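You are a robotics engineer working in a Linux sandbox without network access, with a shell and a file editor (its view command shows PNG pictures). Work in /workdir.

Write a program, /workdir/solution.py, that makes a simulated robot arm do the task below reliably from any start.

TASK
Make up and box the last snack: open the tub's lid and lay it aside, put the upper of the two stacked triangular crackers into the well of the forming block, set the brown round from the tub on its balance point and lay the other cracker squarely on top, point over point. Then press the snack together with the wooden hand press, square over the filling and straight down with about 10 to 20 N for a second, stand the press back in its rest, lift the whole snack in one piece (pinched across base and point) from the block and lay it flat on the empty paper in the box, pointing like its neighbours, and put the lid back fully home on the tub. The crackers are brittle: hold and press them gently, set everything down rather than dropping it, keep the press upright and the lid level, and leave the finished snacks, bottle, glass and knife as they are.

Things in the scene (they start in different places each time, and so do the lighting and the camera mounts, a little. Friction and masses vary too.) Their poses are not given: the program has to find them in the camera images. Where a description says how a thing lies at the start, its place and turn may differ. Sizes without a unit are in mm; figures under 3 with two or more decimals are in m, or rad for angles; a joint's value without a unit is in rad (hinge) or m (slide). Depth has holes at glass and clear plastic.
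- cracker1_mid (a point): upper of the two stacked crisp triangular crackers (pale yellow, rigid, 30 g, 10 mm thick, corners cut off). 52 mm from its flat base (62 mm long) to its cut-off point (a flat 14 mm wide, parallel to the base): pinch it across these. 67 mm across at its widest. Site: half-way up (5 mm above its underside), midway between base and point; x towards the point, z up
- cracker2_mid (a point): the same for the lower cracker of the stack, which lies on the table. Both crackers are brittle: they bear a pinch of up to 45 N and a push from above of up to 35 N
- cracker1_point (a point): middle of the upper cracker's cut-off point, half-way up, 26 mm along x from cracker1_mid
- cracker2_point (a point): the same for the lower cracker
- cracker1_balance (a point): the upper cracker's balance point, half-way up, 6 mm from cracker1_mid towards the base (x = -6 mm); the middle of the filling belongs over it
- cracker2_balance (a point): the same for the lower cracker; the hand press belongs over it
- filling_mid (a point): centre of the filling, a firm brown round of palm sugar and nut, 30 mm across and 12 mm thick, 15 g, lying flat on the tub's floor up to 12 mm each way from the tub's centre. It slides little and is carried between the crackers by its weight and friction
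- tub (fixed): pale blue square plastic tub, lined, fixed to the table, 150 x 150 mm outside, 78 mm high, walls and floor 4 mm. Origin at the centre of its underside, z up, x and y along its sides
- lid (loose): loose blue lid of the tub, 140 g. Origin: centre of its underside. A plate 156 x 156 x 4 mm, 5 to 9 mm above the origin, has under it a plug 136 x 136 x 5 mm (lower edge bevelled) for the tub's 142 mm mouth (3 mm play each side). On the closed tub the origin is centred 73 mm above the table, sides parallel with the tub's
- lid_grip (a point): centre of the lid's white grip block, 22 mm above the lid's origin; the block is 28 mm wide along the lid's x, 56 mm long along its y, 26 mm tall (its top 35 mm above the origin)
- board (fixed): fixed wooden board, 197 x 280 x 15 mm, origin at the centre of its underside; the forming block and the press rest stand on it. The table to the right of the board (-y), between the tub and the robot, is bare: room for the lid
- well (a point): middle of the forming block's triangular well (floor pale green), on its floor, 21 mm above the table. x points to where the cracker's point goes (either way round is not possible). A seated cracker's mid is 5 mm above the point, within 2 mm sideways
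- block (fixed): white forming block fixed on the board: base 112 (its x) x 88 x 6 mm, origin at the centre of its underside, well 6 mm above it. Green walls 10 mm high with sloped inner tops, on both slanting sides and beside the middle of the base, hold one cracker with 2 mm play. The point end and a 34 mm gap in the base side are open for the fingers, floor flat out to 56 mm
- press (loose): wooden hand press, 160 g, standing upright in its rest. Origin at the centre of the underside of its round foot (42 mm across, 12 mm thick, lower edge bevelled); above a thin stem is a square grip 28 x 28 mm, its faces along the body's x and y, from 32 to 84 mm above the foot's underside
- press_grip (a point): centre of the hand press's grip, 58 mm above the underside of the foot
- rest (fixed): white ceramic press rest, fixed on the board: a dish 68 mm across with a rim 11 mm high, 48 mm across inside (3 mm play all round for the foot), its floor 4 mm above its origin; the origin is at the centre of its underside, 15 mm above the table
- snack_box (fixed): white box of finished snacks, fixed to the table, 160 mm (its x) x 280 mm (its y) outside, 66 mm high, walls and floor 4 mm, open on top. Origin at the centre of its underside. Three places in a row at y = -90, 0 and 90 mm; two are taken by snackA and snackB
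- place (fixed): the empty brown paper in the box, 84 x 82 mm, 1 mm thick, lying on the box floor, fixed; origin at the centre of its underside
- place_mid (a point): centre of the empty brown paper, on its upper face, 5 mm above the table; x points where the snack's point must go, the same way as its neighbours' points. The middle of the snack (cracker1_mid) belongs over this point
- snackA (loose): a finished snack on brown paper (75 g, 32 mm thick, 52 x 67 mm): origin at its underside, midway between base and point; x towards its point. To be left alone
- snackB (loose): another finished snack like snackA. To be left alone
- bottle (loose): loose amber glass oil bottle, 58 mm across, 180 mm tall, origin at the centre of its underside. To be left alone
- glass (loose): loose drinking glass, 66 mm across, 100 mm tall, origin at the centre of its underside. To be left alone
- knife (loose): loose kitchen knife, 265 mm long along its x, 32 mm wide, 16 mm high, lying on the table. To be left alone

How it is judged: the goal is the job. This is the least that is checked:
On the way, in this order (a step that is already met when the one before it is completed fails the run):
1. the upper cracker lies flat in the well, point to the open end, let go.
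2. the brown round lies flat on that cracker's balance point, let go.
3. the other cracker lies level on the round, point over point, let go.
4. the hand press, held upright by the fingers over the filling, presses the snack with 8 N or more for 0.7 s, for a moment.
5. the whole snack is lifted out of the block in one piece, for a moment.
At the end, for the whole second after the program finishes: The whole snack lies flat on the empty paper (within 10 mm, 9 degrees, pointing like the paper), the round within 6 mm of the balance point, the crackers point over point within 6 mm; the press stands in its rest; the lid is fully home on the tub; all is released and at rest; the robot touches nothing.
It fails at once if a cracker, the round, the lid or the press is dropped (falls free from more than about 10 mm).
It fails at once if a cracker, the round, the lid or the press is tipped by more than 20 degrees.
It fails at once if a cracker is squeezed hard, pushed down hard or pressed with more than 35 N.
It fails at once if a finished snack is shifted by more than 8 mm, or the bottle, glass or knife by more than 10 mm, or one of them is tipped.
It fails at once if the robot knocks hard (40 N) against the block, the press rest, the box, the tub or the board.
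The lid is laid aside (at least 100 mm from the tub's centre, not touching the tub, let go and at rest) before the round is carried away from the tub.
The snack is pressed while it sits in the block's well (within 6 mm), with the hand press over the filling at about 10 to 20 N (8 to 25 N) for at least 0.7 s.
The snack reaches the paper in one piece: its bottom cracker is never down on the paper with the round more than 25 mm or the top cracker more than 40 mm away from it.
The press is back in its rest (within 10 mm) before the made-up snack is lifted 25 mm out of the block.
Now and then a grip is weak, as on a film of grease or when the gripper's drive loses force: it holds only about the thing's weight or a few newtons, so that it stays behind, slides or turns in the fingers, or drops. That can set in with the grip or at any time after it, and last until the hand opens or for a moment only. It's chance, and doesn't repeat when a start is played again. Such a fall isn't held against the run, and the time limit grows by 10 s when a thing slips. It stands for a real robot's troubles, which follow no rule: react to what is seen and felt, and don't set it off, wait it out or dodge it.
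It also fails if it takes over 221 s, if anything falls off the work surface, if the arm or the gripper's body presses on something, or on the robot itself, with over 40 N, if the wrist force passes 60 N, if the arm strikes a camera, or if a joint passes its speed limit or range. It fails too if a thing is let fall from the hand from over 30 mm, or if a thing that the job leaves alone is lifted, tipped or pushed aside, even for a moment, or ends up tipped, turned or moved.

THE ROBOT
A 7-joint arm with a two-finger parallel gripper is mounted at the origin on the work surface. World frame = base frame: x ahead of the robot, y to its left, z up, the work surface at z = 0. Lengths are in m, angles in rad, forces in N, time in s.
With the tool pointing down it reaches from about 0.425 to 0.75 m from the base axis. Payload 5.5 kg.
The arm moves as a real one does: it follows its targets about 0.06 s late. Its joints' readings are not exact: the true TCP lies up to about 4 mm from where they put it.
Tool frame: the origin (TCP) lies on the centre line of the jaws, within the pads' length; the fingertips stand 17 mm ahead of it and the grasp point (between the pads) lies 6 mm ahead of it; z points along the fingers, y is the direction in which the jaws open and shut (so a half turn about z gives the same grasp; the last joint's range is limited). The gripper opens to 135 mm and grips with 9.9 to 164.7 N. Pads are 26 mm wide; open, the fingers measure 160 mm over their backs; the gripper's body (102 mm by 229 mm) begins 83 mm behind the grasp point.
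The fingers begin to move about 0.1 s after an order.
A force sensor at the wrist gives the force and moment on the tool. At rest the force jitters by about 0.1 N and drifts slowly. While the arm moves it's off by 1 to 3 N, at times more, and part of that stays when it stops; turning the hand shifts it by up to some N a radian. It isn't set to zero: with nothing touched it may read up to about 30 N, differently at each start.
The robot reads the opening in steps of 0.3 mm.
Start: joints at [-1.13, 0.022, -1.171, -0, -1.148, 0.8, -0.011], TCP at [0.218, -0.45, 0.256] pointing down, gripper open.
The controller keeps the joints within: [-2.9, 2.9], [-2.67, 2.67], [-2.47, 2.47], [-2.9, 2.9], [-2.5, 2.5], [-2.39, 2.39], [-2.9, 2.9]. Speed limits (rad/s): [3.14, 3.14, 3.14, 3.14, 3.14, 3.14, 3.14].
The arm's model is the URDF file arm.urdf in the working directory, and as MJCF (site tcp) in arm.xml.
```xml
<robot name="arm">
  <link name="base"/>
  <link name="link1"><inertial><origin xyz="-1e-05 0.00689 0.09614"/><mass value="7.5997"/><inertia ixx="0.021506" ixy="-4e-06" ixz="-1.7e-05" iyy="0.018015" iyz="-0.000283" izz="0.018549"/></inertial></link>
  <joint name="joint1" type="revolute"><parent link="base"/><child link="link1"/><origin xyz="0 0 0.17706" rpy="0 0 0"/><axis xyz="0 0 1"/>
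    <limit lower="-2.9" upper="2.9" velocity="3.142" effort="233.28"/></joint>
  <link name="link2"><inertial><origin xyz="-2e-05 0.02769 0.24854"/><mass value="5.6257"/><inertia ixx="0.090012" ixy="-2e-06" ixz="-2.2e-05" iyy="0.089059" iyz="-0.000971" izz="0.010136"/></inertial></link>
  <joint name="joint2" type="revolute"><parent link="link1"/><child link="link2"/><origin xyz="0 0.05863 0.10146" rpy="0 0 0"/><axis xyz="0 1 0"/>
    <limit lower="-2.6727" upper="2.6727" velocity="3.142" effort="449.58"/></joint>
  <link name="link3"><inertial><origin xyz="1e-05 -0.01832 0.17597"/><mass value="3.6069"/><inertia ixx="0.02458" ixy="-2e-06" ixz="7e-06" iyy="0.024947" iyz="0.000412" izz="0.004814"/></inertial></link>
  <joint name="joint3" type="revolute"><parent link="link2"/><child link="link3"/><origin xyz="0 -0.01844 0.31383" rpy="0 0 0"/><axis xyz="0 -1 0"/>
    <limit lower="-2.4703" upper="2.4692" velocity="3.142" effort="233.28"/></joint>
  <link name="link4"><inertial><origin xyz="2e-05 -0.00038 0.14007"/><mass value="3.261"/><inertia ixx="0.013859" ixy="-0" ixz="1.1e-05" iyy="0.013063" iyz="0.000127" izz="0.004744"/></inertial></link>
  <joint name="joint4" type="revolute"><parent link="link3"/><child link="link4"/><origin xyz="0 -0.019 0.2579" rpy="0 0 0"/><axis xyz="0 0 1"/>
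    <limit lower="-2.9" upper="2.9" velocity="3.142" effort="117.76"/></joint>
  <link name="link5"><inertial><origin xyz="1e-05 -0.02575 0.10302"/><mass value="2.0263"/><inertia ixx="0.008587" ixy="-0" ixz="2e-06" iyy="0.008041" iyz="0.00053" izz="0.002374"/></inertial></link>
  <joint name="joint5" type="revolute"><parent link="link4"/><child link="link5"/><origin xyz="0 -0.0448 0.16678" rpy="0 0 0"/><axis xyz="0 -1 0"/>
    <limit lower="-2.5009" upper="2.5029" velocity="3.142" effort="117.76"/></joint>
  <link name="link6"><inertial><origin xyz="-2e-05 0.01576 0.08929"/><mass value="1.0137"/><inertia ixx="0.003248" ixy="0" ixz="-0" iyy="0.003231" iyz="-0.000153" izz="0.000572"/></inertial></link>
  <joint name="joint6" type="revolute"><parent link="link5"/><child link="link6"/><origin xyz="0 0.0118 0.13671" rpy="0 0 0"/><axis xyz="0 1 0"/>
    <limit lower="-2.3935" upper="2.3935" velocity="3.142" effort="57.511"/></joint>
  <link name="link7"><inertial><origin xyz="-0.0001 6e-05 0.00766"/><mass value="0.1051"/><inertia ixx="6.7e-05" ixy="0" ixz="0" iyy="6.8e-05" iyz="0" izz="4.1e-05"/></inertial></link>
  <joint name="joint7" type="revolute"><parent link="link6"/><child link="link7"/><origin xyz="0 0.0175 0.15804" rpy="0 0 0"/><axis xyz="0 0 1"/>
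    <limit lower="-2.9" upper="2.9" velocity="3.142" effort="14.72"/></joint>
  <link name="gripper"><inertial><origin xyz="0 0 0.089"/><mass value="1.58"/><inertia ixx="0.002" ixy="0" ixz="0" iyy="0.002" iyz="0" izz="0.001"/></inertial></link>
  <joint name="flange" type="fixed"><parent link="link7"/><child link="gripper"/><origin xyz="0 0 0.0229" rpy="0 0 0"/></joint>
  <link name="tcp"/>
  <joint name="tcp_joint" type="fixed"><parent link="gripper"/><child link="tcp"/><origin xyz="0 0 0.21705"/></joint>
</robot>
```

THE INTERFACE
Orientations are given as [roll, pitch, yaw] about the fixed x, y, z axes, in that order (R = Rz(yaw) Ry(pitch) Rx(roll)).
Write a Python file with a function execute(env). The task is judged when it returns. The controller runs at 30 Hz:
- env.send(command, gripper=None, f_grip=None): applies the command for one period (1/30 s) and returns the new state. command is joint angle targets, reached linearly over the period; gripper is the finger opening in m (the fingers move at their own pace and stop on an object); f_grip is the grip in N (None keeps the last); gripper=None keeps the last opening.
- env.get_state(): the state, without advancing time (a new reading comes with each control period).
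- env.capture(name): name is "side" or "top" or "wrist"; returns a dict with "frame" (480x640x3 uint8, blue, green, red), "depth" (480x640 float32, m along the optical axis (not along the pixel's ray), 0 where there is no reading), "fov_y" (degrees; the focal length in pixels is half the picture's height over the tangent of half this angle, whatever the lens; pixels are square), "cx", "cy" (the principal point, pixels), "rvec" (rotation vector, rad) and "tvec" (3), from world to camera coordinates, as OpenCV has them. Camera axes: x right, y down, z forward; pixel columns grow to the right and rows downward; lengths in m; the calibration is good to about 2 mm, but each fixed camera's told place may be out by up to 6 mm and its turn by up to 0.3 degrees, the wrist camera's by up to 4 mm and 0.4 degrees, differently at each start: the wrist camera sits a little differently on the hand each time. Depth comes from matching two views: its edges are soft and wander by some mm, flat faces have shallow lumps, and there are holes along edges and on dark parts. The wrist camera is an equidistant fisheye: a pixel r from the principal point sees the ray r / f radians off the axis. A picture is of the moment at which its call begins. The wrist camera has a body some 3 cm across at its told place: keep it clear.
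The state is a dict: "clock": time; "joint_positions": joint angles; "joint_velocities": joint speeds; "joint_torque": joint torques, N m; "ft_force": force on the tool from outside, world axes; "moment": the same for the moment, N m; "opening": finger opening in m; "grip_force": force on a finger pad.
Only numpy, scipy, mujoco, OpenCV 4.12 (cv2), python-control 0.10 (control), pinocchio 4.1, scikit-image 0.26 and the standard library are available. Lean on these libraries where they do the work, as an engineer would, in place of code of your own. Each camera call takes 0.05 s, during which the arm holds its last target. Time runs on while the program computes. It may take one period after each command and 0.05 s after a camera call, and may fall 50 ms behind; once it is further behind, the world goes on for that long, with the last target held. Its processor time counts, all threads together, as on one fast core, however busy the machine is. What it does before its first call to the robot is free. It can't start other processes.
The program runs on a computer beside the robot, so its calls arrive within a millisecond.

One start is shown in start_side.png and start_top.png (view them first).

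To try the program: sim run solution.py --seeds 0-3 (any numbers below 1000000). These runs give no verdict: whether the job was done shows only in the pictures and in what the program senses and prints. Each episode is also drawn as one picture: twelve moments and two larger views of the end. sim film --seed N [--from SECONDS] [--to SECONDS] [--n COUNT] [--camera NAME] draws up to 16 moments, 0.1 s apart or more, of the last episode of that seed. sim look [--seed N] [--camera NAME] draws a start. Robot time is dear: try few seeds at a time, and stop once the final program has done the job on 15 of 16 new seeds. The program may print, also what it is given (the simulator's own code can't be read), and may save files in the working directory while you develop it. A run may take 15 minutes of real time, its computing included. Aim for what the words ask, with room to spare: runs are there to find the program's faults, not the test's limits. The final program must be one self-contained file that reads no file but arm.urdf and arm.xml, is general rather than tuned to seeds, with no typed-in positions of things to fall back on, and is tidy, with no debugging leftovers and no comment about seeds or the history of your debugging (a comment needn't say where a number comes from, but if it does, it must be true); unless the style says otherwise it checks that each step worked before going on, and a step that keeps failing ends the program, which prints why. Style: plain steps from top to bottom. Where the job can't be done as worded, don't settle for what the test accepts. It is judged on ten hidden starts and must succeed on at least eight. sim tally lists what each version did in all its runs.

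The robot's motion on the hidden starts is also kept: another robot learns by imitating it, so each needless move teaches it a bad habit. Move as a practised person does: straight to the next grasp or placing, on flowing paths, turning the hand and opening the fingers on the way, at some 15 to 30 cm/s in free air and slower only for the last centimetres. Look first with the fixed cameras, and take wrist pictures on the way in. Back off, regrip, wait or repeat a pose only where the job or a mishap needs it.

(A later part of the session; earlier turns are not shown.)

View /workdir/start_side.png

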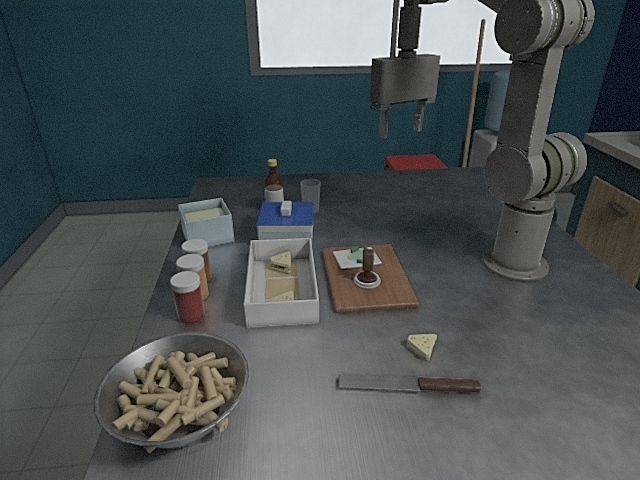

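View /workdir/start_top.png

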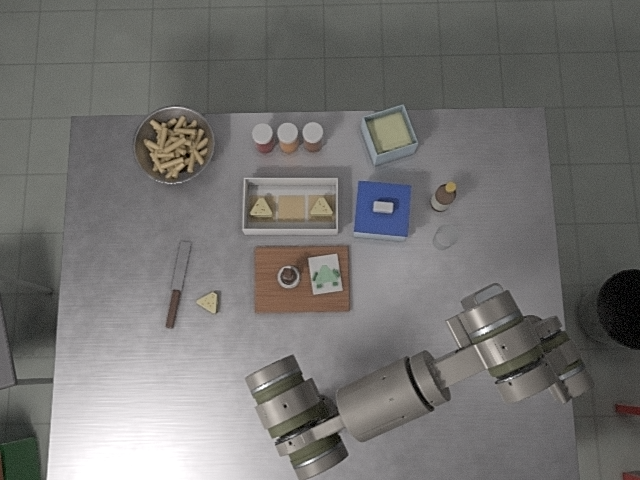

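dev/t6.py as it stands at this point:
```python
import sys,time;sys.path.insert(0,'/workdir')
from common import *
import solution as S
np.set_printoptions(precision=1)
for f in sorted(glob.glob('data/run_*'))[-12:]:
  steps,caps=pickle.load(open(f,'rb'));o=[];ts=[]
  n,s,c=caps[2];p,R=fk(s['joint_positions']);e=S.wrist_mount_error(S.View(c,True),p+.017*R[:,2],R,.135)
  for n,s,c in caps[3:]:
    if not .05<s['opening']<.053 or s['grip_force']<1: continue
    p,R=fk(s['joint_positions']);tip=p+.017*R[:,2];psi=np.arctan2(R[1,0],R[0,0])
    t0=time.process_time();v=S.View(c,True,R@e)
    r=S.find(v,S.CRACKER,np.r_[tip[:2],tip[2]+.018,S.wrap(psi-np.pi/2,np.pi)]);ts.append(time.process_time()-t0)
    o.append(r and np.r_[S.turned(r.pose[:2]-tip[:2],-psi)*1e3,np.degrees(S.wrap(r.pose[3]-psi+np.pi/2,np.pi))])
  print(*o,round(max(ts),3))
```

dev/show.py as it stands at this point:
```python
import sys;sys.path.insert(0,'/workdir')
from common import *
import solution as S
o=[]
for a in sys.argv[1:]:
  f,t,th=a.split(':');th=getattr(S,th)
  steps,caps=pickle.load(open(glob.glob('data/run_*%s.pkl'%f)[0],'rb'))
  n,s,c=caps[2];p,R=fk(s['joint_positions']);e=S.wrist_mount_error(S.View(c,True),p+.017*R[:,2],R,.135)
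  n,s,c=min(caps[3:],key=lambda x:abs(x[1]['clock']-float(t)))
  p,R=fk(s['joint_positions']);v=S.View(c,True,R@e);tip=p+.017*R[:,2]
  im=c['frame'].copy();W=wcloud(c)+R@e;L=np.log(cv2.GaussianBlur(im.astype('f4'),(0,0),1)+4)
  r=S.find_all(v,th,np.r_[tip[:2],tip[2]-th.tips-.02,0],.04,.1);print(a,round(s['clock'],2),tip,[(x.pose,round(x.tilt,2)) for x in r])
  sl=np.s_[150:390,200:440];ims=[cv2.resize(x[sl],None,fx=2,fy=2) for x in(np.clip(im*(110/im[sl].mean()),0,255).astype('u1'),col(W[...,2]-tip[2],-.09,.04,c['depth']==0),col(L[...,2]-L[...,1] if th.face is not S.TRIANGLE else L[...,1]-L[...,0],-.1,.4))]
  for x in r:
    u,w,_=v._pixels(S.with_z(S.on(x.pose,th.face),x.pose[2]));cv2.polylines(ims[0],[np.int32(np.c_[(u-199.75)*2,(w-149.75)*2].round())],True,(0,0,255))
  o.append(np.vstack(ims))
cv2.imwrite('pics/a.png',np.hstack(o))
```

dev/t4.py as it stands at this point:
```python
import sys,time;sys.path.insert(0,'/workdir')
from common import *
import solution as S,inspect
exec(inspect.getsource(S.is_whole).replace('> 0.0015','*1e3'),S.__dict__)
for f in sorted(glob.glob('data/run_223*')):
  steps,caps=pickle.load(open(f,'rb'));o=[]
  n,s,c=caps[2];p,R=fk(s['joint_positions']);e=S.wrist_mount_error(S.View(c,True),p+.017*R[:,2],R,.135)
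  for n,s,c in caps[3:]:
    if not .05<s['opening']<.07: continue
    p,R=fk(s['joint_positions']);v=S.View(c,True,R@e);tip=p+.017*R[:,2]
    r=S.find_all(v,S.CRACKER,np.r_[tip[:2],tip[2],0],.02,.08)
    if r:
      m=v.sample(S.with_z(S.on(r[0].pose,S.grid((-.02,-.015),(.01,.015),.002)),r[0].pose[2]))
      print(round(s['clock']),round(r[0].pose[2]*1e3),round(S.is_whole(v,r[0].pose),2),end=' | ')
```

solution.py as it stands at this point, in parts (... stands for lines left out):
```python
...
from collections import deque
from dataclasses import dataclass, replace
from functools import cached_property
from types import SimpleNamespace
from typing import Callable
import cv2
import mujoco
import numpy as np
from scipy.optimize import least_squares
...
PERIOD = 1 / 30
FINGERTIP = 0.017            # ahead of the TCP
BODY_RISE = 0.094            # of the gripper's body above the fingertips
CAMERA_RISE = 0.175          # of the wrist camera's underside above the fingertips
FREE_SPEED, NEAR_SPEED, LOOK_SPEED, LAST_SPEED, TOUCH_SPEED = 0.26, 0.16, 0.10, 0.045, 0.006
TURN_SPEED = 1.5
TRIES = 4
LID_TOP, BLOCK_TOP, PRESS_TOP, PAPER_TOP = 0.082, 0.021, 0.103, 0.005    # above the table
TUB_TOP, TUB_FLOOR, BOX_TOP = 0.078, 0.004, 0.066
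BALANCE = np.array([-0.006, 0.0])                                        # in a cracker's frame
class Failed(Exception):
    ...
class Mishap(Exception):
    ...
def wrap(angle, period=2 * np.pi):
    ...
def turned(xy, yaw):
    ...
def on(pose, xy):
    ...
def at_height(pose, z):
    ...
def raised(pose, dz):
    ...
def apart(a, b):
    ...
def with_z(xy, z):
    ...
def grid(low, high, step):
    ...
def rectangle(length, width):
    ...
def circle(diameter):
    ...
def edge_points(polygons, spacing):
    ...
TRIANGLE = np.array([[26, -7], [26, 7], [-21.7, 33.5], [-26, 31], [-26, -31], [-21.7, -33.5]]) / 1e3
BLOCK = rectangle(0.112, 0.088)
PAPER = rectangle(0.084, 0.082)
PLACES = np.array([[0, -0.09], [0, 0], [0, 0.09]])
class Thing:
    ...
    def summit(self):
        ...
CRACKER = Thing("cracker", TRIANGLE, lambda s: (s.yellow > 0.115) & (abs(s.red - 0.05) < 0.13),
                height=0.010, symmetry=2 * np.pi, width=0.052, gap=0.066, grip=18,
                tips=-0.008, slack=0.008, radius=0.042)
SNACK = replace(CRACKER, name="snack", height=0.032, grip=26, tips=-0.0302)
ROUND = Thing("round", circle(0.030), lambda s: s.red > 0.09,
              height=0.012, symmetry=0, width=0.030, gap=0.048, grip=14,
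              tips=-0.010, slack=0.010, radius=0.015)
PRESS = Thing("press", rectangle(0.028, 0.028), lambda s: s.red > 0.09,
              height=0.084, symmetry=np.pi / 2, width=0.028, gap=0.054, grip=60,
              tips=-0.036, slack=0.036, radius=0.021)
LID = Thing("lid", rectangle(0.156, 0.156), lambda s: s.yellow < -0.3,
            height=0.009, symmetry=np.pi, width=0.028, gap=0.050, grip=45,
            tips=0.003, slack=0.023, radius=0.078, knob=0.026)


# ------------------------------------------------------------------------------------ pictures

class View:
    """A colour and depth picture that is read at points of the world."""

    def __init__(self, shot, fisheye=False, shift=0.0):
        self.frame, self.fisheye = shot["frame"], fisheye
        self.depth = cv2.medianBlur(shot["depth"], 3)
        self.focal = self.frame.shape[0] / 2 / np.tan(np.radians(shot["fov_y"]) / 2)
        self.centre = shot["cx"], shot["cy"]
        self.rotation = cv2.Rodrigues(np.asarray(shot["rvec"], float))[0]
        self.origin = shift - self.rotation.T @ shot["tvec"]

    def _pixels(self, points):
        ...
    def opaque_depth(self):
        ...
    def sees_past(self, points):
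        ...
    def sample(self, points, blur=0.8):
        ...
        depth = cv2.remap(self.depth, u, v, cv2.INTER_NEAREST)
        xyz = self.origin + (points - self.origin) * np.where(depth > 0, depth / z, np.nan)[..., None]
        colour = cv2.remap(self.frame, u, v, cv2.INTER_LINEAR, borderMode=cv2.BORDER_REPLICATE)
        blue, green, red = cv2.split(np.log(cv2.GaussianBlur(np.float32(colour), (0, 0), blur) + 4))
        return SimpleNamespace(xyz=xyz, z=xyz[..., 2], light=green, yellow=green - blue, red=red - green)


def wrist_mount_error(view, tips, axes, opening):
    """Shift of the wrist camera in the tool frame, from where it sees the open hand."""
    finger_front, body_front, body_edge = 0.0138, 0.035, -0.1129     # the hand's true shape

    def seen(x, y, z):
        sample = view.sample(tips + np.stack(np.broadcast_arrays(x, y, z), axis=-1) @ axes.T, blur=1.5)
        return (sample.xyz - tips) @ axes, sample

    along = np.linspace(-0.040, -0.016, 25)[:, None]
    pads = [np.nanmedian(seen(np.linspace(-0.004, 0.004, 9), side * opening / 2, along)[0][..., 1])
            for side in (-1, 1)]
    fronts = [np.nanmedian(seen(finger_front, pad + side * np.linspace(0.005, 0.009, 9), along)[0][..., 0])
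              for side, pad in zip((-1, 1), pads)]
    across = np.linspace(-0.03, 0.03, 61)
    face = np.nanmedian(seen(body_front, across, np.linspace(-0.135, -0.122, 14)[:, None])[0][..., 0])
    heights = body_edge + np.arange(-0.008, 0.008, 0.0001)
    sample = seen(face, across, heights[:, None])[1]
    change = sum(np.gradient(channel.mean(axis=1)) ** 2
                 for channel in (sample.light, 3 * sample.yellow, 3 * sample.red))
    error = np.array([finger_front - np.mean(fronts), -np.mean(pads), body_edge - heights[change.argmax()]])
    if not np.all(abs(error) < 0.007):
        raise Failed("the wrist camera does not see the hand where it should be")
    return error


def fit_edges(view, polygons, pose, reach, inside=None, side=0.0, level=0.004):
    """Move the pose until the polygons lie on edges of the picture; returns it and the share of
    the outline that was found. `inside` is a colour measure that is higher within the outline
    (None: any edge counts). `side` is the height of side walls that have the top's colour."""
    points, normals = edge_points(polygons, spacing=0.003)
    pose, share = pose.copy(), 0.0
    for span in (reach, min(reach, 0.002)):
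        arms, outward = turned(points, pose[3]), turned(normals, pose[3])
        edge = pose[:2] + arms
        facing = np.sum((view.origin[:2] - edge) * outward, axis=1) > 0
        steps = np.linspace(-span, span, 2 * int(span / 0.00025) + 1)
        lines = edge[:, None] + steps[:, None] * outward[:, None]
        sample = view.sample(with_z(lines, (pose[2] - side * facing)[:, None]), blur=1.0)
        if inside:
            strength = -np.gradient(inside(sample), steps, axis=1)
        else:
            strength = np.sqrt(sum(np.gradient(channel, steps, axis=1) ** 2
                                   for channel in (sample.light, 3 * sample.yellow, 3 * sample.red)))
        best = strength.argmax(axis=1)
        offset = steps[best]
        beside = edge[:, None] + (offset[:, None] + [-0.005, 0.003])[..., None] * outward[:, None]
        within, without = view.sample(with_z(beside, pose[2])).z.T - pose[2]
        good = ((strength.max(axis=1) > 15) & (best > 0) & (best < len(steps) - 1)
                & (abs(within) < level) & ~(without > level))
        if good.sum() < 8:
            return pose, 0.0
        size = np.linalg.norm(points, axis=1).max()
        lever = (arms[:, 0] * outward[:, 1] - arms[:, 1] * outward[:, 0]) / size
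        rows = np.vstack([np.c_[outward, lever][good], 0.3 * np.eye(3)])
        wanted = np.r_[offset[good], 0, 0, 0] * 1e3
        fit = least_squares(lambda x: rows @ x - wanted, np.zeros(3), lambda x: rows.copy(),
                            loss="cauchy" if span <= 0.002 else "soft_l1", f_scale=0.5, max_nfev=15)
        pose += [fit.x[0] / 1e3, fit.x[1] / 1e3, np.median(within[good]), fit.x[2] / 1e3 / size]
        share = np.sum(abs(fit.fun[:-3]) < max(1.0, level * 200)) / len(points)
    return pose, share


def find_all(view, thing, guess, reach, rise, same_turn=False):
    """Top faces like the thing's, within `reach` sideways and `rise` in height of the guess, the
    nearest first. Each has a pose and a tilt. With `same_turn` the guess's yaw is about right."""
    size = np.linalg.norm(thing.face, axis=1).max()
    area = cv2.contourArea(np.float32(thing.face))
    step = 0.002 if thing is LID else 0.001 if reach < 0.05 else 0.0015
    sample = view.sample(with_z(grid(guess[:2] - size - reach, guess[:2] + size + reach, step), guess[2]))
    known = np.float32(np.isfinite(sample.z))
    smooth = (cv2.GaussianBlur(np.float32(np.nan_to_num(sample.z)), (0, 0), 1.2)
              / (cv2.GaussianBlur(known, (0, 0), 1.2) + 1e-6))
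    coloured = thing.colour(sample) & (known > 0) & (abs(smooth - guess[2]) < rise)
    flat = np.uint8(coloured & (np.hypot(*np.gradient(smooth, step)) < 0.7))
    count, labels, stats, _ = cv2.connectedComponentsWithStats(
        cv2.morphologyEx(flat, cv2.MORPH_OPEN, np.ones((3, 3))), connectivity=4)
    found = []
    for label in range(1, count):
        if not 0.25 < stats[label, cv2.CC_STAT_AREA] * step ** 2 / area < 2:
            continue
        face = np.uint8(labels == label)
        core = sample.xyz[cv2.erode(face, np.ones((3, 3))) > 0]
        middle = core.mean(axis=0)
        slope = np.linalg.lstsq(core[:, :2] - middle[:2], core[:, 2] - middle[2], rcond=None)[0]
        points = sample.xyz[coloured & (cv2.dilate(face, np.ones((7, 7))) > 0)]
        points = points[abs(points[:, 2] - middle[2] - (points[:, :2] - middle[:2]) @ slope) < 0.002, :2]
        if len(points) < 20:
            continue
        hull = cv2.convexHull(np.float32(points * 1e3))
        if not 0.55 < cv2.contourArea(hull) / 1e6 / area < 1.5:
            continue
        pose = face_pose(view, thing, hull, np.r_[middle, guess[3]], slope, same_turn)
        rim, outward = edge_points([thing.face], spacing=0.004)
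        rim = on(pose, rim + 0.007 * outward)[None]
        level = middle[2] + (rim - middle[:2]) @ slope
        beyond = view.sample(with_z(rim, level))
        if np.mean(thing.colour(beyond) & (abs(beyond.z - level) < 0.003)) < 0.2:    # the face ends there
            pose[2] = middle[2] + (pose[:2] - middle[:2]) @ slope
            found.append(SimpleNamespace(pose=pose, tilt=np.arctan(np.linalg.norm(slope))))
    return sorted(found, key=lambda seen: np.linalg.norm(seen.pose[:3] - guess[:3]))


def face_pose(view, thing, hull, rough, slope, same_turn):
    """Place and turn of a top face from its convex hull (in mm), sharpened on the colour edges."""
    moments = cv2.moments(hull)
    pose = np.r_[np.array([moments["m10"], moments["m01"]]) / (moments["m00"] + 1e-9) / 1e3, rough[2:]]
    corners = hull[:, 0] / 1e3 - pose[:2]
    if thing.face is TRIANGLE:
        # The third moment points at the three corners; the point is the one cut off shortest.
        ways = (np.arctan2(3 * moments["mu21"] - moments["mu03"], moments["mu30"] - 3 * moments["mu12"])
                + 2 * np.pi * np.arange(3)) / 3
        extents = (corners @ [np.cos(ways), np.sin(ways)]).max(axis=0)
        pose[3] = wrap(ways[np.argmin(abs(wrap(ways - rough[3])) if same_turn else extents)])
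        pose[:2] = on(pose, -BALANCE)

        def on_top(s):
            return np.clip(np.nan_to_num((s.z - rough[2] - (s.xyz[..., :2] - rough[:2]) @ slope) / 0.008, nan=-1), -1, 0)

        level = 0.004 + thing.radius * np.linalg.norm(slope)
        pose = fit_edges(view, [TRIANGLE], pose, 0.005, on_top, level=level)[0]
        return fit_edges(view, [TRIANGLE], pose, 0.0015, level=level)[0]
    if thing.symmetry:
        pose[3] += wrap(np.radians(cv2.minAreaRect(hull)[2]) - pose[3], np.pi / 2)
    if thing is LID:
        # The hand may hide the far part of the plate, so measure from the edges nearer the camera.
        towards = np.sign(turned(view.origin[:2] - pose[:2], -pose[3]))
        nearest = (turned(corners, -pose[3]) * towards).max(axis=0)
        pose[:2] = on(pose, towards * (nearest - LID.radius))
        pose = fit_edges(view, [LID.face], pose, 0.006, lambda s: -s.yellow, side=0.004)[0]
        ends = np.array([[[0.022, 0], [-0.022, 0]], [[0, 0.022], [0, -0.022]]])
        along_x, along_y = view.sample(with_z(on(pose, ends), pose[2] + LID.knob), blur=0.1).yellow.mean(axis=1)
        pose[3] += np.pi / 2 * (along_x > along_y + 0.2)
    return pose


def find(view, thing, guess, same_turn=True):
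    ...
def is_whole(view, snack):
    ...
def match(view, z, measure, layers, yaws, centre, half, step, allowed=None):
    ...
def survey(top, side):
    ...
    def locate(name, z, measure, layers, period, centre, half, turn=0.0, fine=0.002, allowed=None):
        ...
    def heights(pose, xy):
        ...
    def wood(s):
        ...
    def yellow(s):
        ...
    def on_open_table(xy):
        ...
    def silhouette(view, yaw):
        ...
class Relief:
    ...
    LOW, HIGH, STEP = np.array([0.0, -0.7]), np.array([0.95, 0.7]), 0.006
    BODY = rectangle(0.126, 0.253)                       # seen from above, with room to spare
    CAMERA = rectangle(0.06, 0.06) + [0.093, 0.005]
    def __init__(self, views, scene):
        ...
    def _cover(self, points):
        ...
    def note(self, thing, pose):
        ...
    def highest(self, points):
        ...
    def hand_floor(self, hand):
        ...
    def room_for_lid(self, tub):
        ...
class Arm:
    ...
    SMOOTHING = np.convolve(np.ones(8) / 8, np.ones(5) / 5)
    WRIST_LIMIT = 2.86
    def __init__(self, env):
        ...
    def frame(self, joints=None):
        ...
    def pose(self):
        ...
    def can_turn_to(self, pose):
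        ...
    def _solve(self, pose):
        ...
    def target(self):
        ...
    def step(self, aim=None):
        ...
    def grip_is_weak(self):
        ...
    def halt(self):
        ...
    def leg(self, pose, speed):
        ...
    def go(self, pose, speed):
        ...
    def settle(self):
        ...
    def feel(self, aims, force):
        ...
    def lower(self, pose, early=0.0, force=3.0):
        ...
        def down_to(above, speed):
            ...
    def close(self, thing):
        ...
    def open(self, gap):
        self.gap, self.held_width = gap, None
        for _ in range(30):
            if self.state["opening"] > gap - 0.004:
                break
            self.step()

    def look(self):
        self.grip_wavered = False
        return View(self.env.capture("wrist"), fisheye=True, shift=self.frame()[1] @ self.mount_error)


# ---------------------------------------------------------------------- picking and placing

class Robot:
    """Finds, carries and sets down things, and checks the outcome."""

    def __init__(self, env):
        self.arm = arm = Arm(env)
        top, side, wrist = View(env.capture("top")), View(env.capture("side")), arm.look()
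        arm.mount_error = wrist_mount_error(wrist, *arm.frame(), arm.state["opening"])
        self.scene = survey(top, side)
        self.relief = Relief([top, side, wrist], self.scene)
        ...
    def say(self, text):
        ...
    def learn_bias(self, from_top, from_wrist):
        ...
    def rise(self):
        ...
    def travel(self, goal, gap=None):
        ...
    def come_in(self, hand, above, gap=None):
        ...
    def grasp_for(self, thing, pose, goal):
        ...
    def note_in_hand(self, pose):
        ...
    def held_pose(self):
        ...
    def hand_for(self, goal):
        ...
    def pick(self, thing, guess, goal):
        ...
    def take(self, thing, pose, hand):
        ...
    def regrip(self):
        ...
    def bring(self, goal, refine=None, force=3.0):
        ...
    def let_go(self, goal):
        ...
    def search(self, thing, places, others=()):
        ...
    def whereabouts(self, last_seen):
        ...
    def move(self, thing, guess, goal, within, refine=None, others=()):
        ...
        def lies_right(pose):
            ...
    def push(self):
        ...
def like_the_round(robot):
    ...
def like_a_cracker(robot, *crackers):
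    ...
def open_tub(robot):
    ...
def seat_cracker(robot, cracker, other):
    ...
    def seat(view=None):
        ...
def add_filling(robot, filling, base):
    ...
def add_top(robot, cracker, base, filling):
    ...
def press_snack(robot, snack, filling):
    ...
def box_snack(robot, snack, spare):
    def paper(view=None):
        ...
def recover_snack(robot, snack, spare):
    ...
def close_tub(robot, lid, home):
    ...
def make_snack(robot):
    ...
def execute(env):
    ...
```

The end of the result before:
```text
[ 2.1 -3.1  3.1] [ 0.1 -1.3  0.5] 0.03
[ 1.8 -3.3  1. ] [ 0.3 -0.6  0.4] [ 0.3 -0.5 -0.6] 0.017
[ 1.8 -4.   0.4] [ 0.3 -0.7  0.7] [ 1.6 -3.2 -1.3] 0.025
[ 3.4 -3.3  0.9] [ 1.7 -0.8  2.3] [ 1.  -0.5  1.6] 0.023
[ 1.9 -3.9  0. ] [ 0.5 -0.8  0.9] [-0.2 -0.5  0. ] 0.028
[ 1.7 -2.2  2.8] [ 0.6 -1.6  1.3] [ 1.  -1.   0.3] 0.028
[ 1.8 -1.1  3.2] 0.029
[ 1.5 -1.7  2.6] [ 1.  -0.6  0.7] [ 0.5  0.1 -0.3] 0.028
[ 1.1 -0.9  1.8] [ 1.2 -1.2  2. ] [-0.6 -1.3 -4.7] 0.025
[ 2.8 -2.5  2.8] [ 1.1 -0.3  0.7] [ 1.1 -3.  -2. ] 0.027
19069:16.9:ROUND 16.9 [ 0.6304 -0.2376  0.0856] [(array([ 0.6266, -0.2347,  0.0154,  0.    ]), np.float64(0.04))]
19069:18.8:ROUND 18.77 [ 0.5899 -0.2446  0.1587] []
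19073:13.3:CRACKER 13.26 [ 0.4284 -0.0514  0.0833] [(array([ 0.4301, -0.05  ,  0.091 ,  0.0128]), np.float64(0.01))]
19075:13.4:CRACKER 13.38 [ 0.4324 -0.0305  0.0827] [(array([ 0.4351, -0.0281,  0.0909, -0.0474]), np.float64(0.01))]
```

```bash
cd /workdir; python - <<'E'
exec(open('dev/ed.py').read())
span('\n        def on_top(s)','    if thing.symmetry:','''        level = 0.004 + thing.radius * np.linalg.norm(slope)
        return fit_edges(view, [TRIANGLE], pose, 0.003, side=CRACKER.height, level=level)[0]
''')
span('        sample = view.sample(with_z(lines, (pose','        best = strength','''        foot = view.sample(with_z(lines, (pose[2] - side * facing)[:, None]), blur=1.0)
        if inside:
            strength = -np.gradient(inside(foot), steps, axis=1)
        else:
            top = view.sample(with_z(lines, pose[2]), blur=1.0)
            strength = np.sqrt(contrast(top, axis=1) * contrast(foot, axis=1)) / (steps[1] - steps[0])
''')
rep('''def wrist_mount_error''','''def contrast(sample, axis):
    """Change of brightness and colour from one point of a sample to the next."""
    return np.linalg.norm(np.gradient([sample.light, 3 * sample.yellow, 3 * sample.red], axis=axis + 1), axis=0)


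def wrist_mount_error''')
rep('''(None: any edge counts). `side` is the height of side walls that have the top's colour."""''','''(None: any edge counts). `side` is the height of the walls below the outline: where they face
    the camera, the colour ends at their foot."""''')
rep('''    def __init__(self, shot, fisheye=False, shift=0.0):
''','''    def __init__(self, shot, fisheye=False, shift=0.0, is_hand=None):
''')
rep('''self.frame, self.fisheye = shot["frame"], fisheye''','''self.frame, self.fisheye, self.is_hand = shot["frame"], fisheye, is_hand''')
rep('''    flat = np.uint8(coloured''','''    coloured &= ~view.is_hand(sample.xyz)
    flat = np.uint8(coloured''')
span('    def look(self','\n\n# ------','''    def look(self):
        """A wrist picture."""
        tips, axes = self.frame()
        opening, self.grip_wavered = self.state["opening"], False

        def is_finger(points):
            x, y, z = np.moveaxis((points - tips) @ axes, -1, 0)
            return (abs(x) < 0.018) & (abs(abs(y) - opening / 2 - 0.008) < 0.008) & (z < 0.002)

        return View(self.env.capture("wrist"), True, axes @ self.mount_error, is_finger)
''')
save()
E
cat >> dev/common.py <<'E'
def wview(S,s,c,e):
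    import types
    a=types.SimpleNamespace(state=s,mount_error=e,env=types.SimpleNamespace(capture=lambda n:c))
    p,R=fk(s['joint_positions']);a.frame=lambda:(p+.017*R[:,2],R)
    return S.Arm.look(a)
E
sed -i 's/v=S.View(c,True,R@e)/v=wview(S,s,c,e)/' dev/t6.py dev/show.py dev/t4.py; python dev/t6.py; python dev/show.py 19074:41.9:SNACK 19075:48:SNACK 19073:13.3:CRACKER 19075:13.4:CRACKER
```

View /workdir/pics/a.png

```text
[ 0.3 -1.1  0.3] [-0.1 -1.1  0.3] 0.017
[-0.  -0.6  0.6] [ 0.2 -0.5  0.6] [ 2.3 -3.2 -0.9] 0.015
[ 0.1 -0.6  0.5] [ 0.1 -0.5  0.6] [ 1.8 -3.2 -0.5] 0.016
[ 1.3 -0.   0.5] [ 0.7 -0.1 -0.1] [ 2.8 -3.1 -0.5] 0.015
[ 0.1 -0.6  0.2] [ 0.2 -0.5  0.2] [ 1.7 -3.5 -1.3] 0.012
[ 0.3 -1.   0.5] [-0.1 -1.1  0.4] [ 2.5 -2.4  3.7] 0.012
[ 0.9 -0.3  0.7] 0.013
[ 0.3 -0.4  0. ] [ 0.9 -0.6  0.7] [ 0.4  0.4 -0.8] 0.011
[ 0.9 -0.3 -0.8] [ 0.1 -0.2 -0.4] [  3.    0.4 -14.8] 0.01
[ 0.8 -0.3  0.4] [ 1.2 -0.5  0.8] [ 0.8 -1.2 -4.5] 0.014
19074:41.9:SNACK 41.93 [0.4342 0.0995 0.023 ] [(array([ 0.4269,  0.1009,  0.0533, -2.1767]), np.float64(0.01))]
19075:48:SNACK 47.78 [0.6761 0.1228 0.0681] [(array([ 0.676 ,  0.1255,  0.0982, -0.0018]), np.float64(0.02))]
19073:13.3:CRACKER 13.26 [ 0.4284 -0.0514  0.0833] [(array([ 0.4289, -0.0511,  0.091 , -0.0319]), np.float64(0.01))]
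19075:13.4:CRACKER 13.38 [ 0.4324 -0.0305  0.0827] [(array([ 0.4328, -0.0297,  0.0909, -0.0889]), np.float64(0.01))]
```

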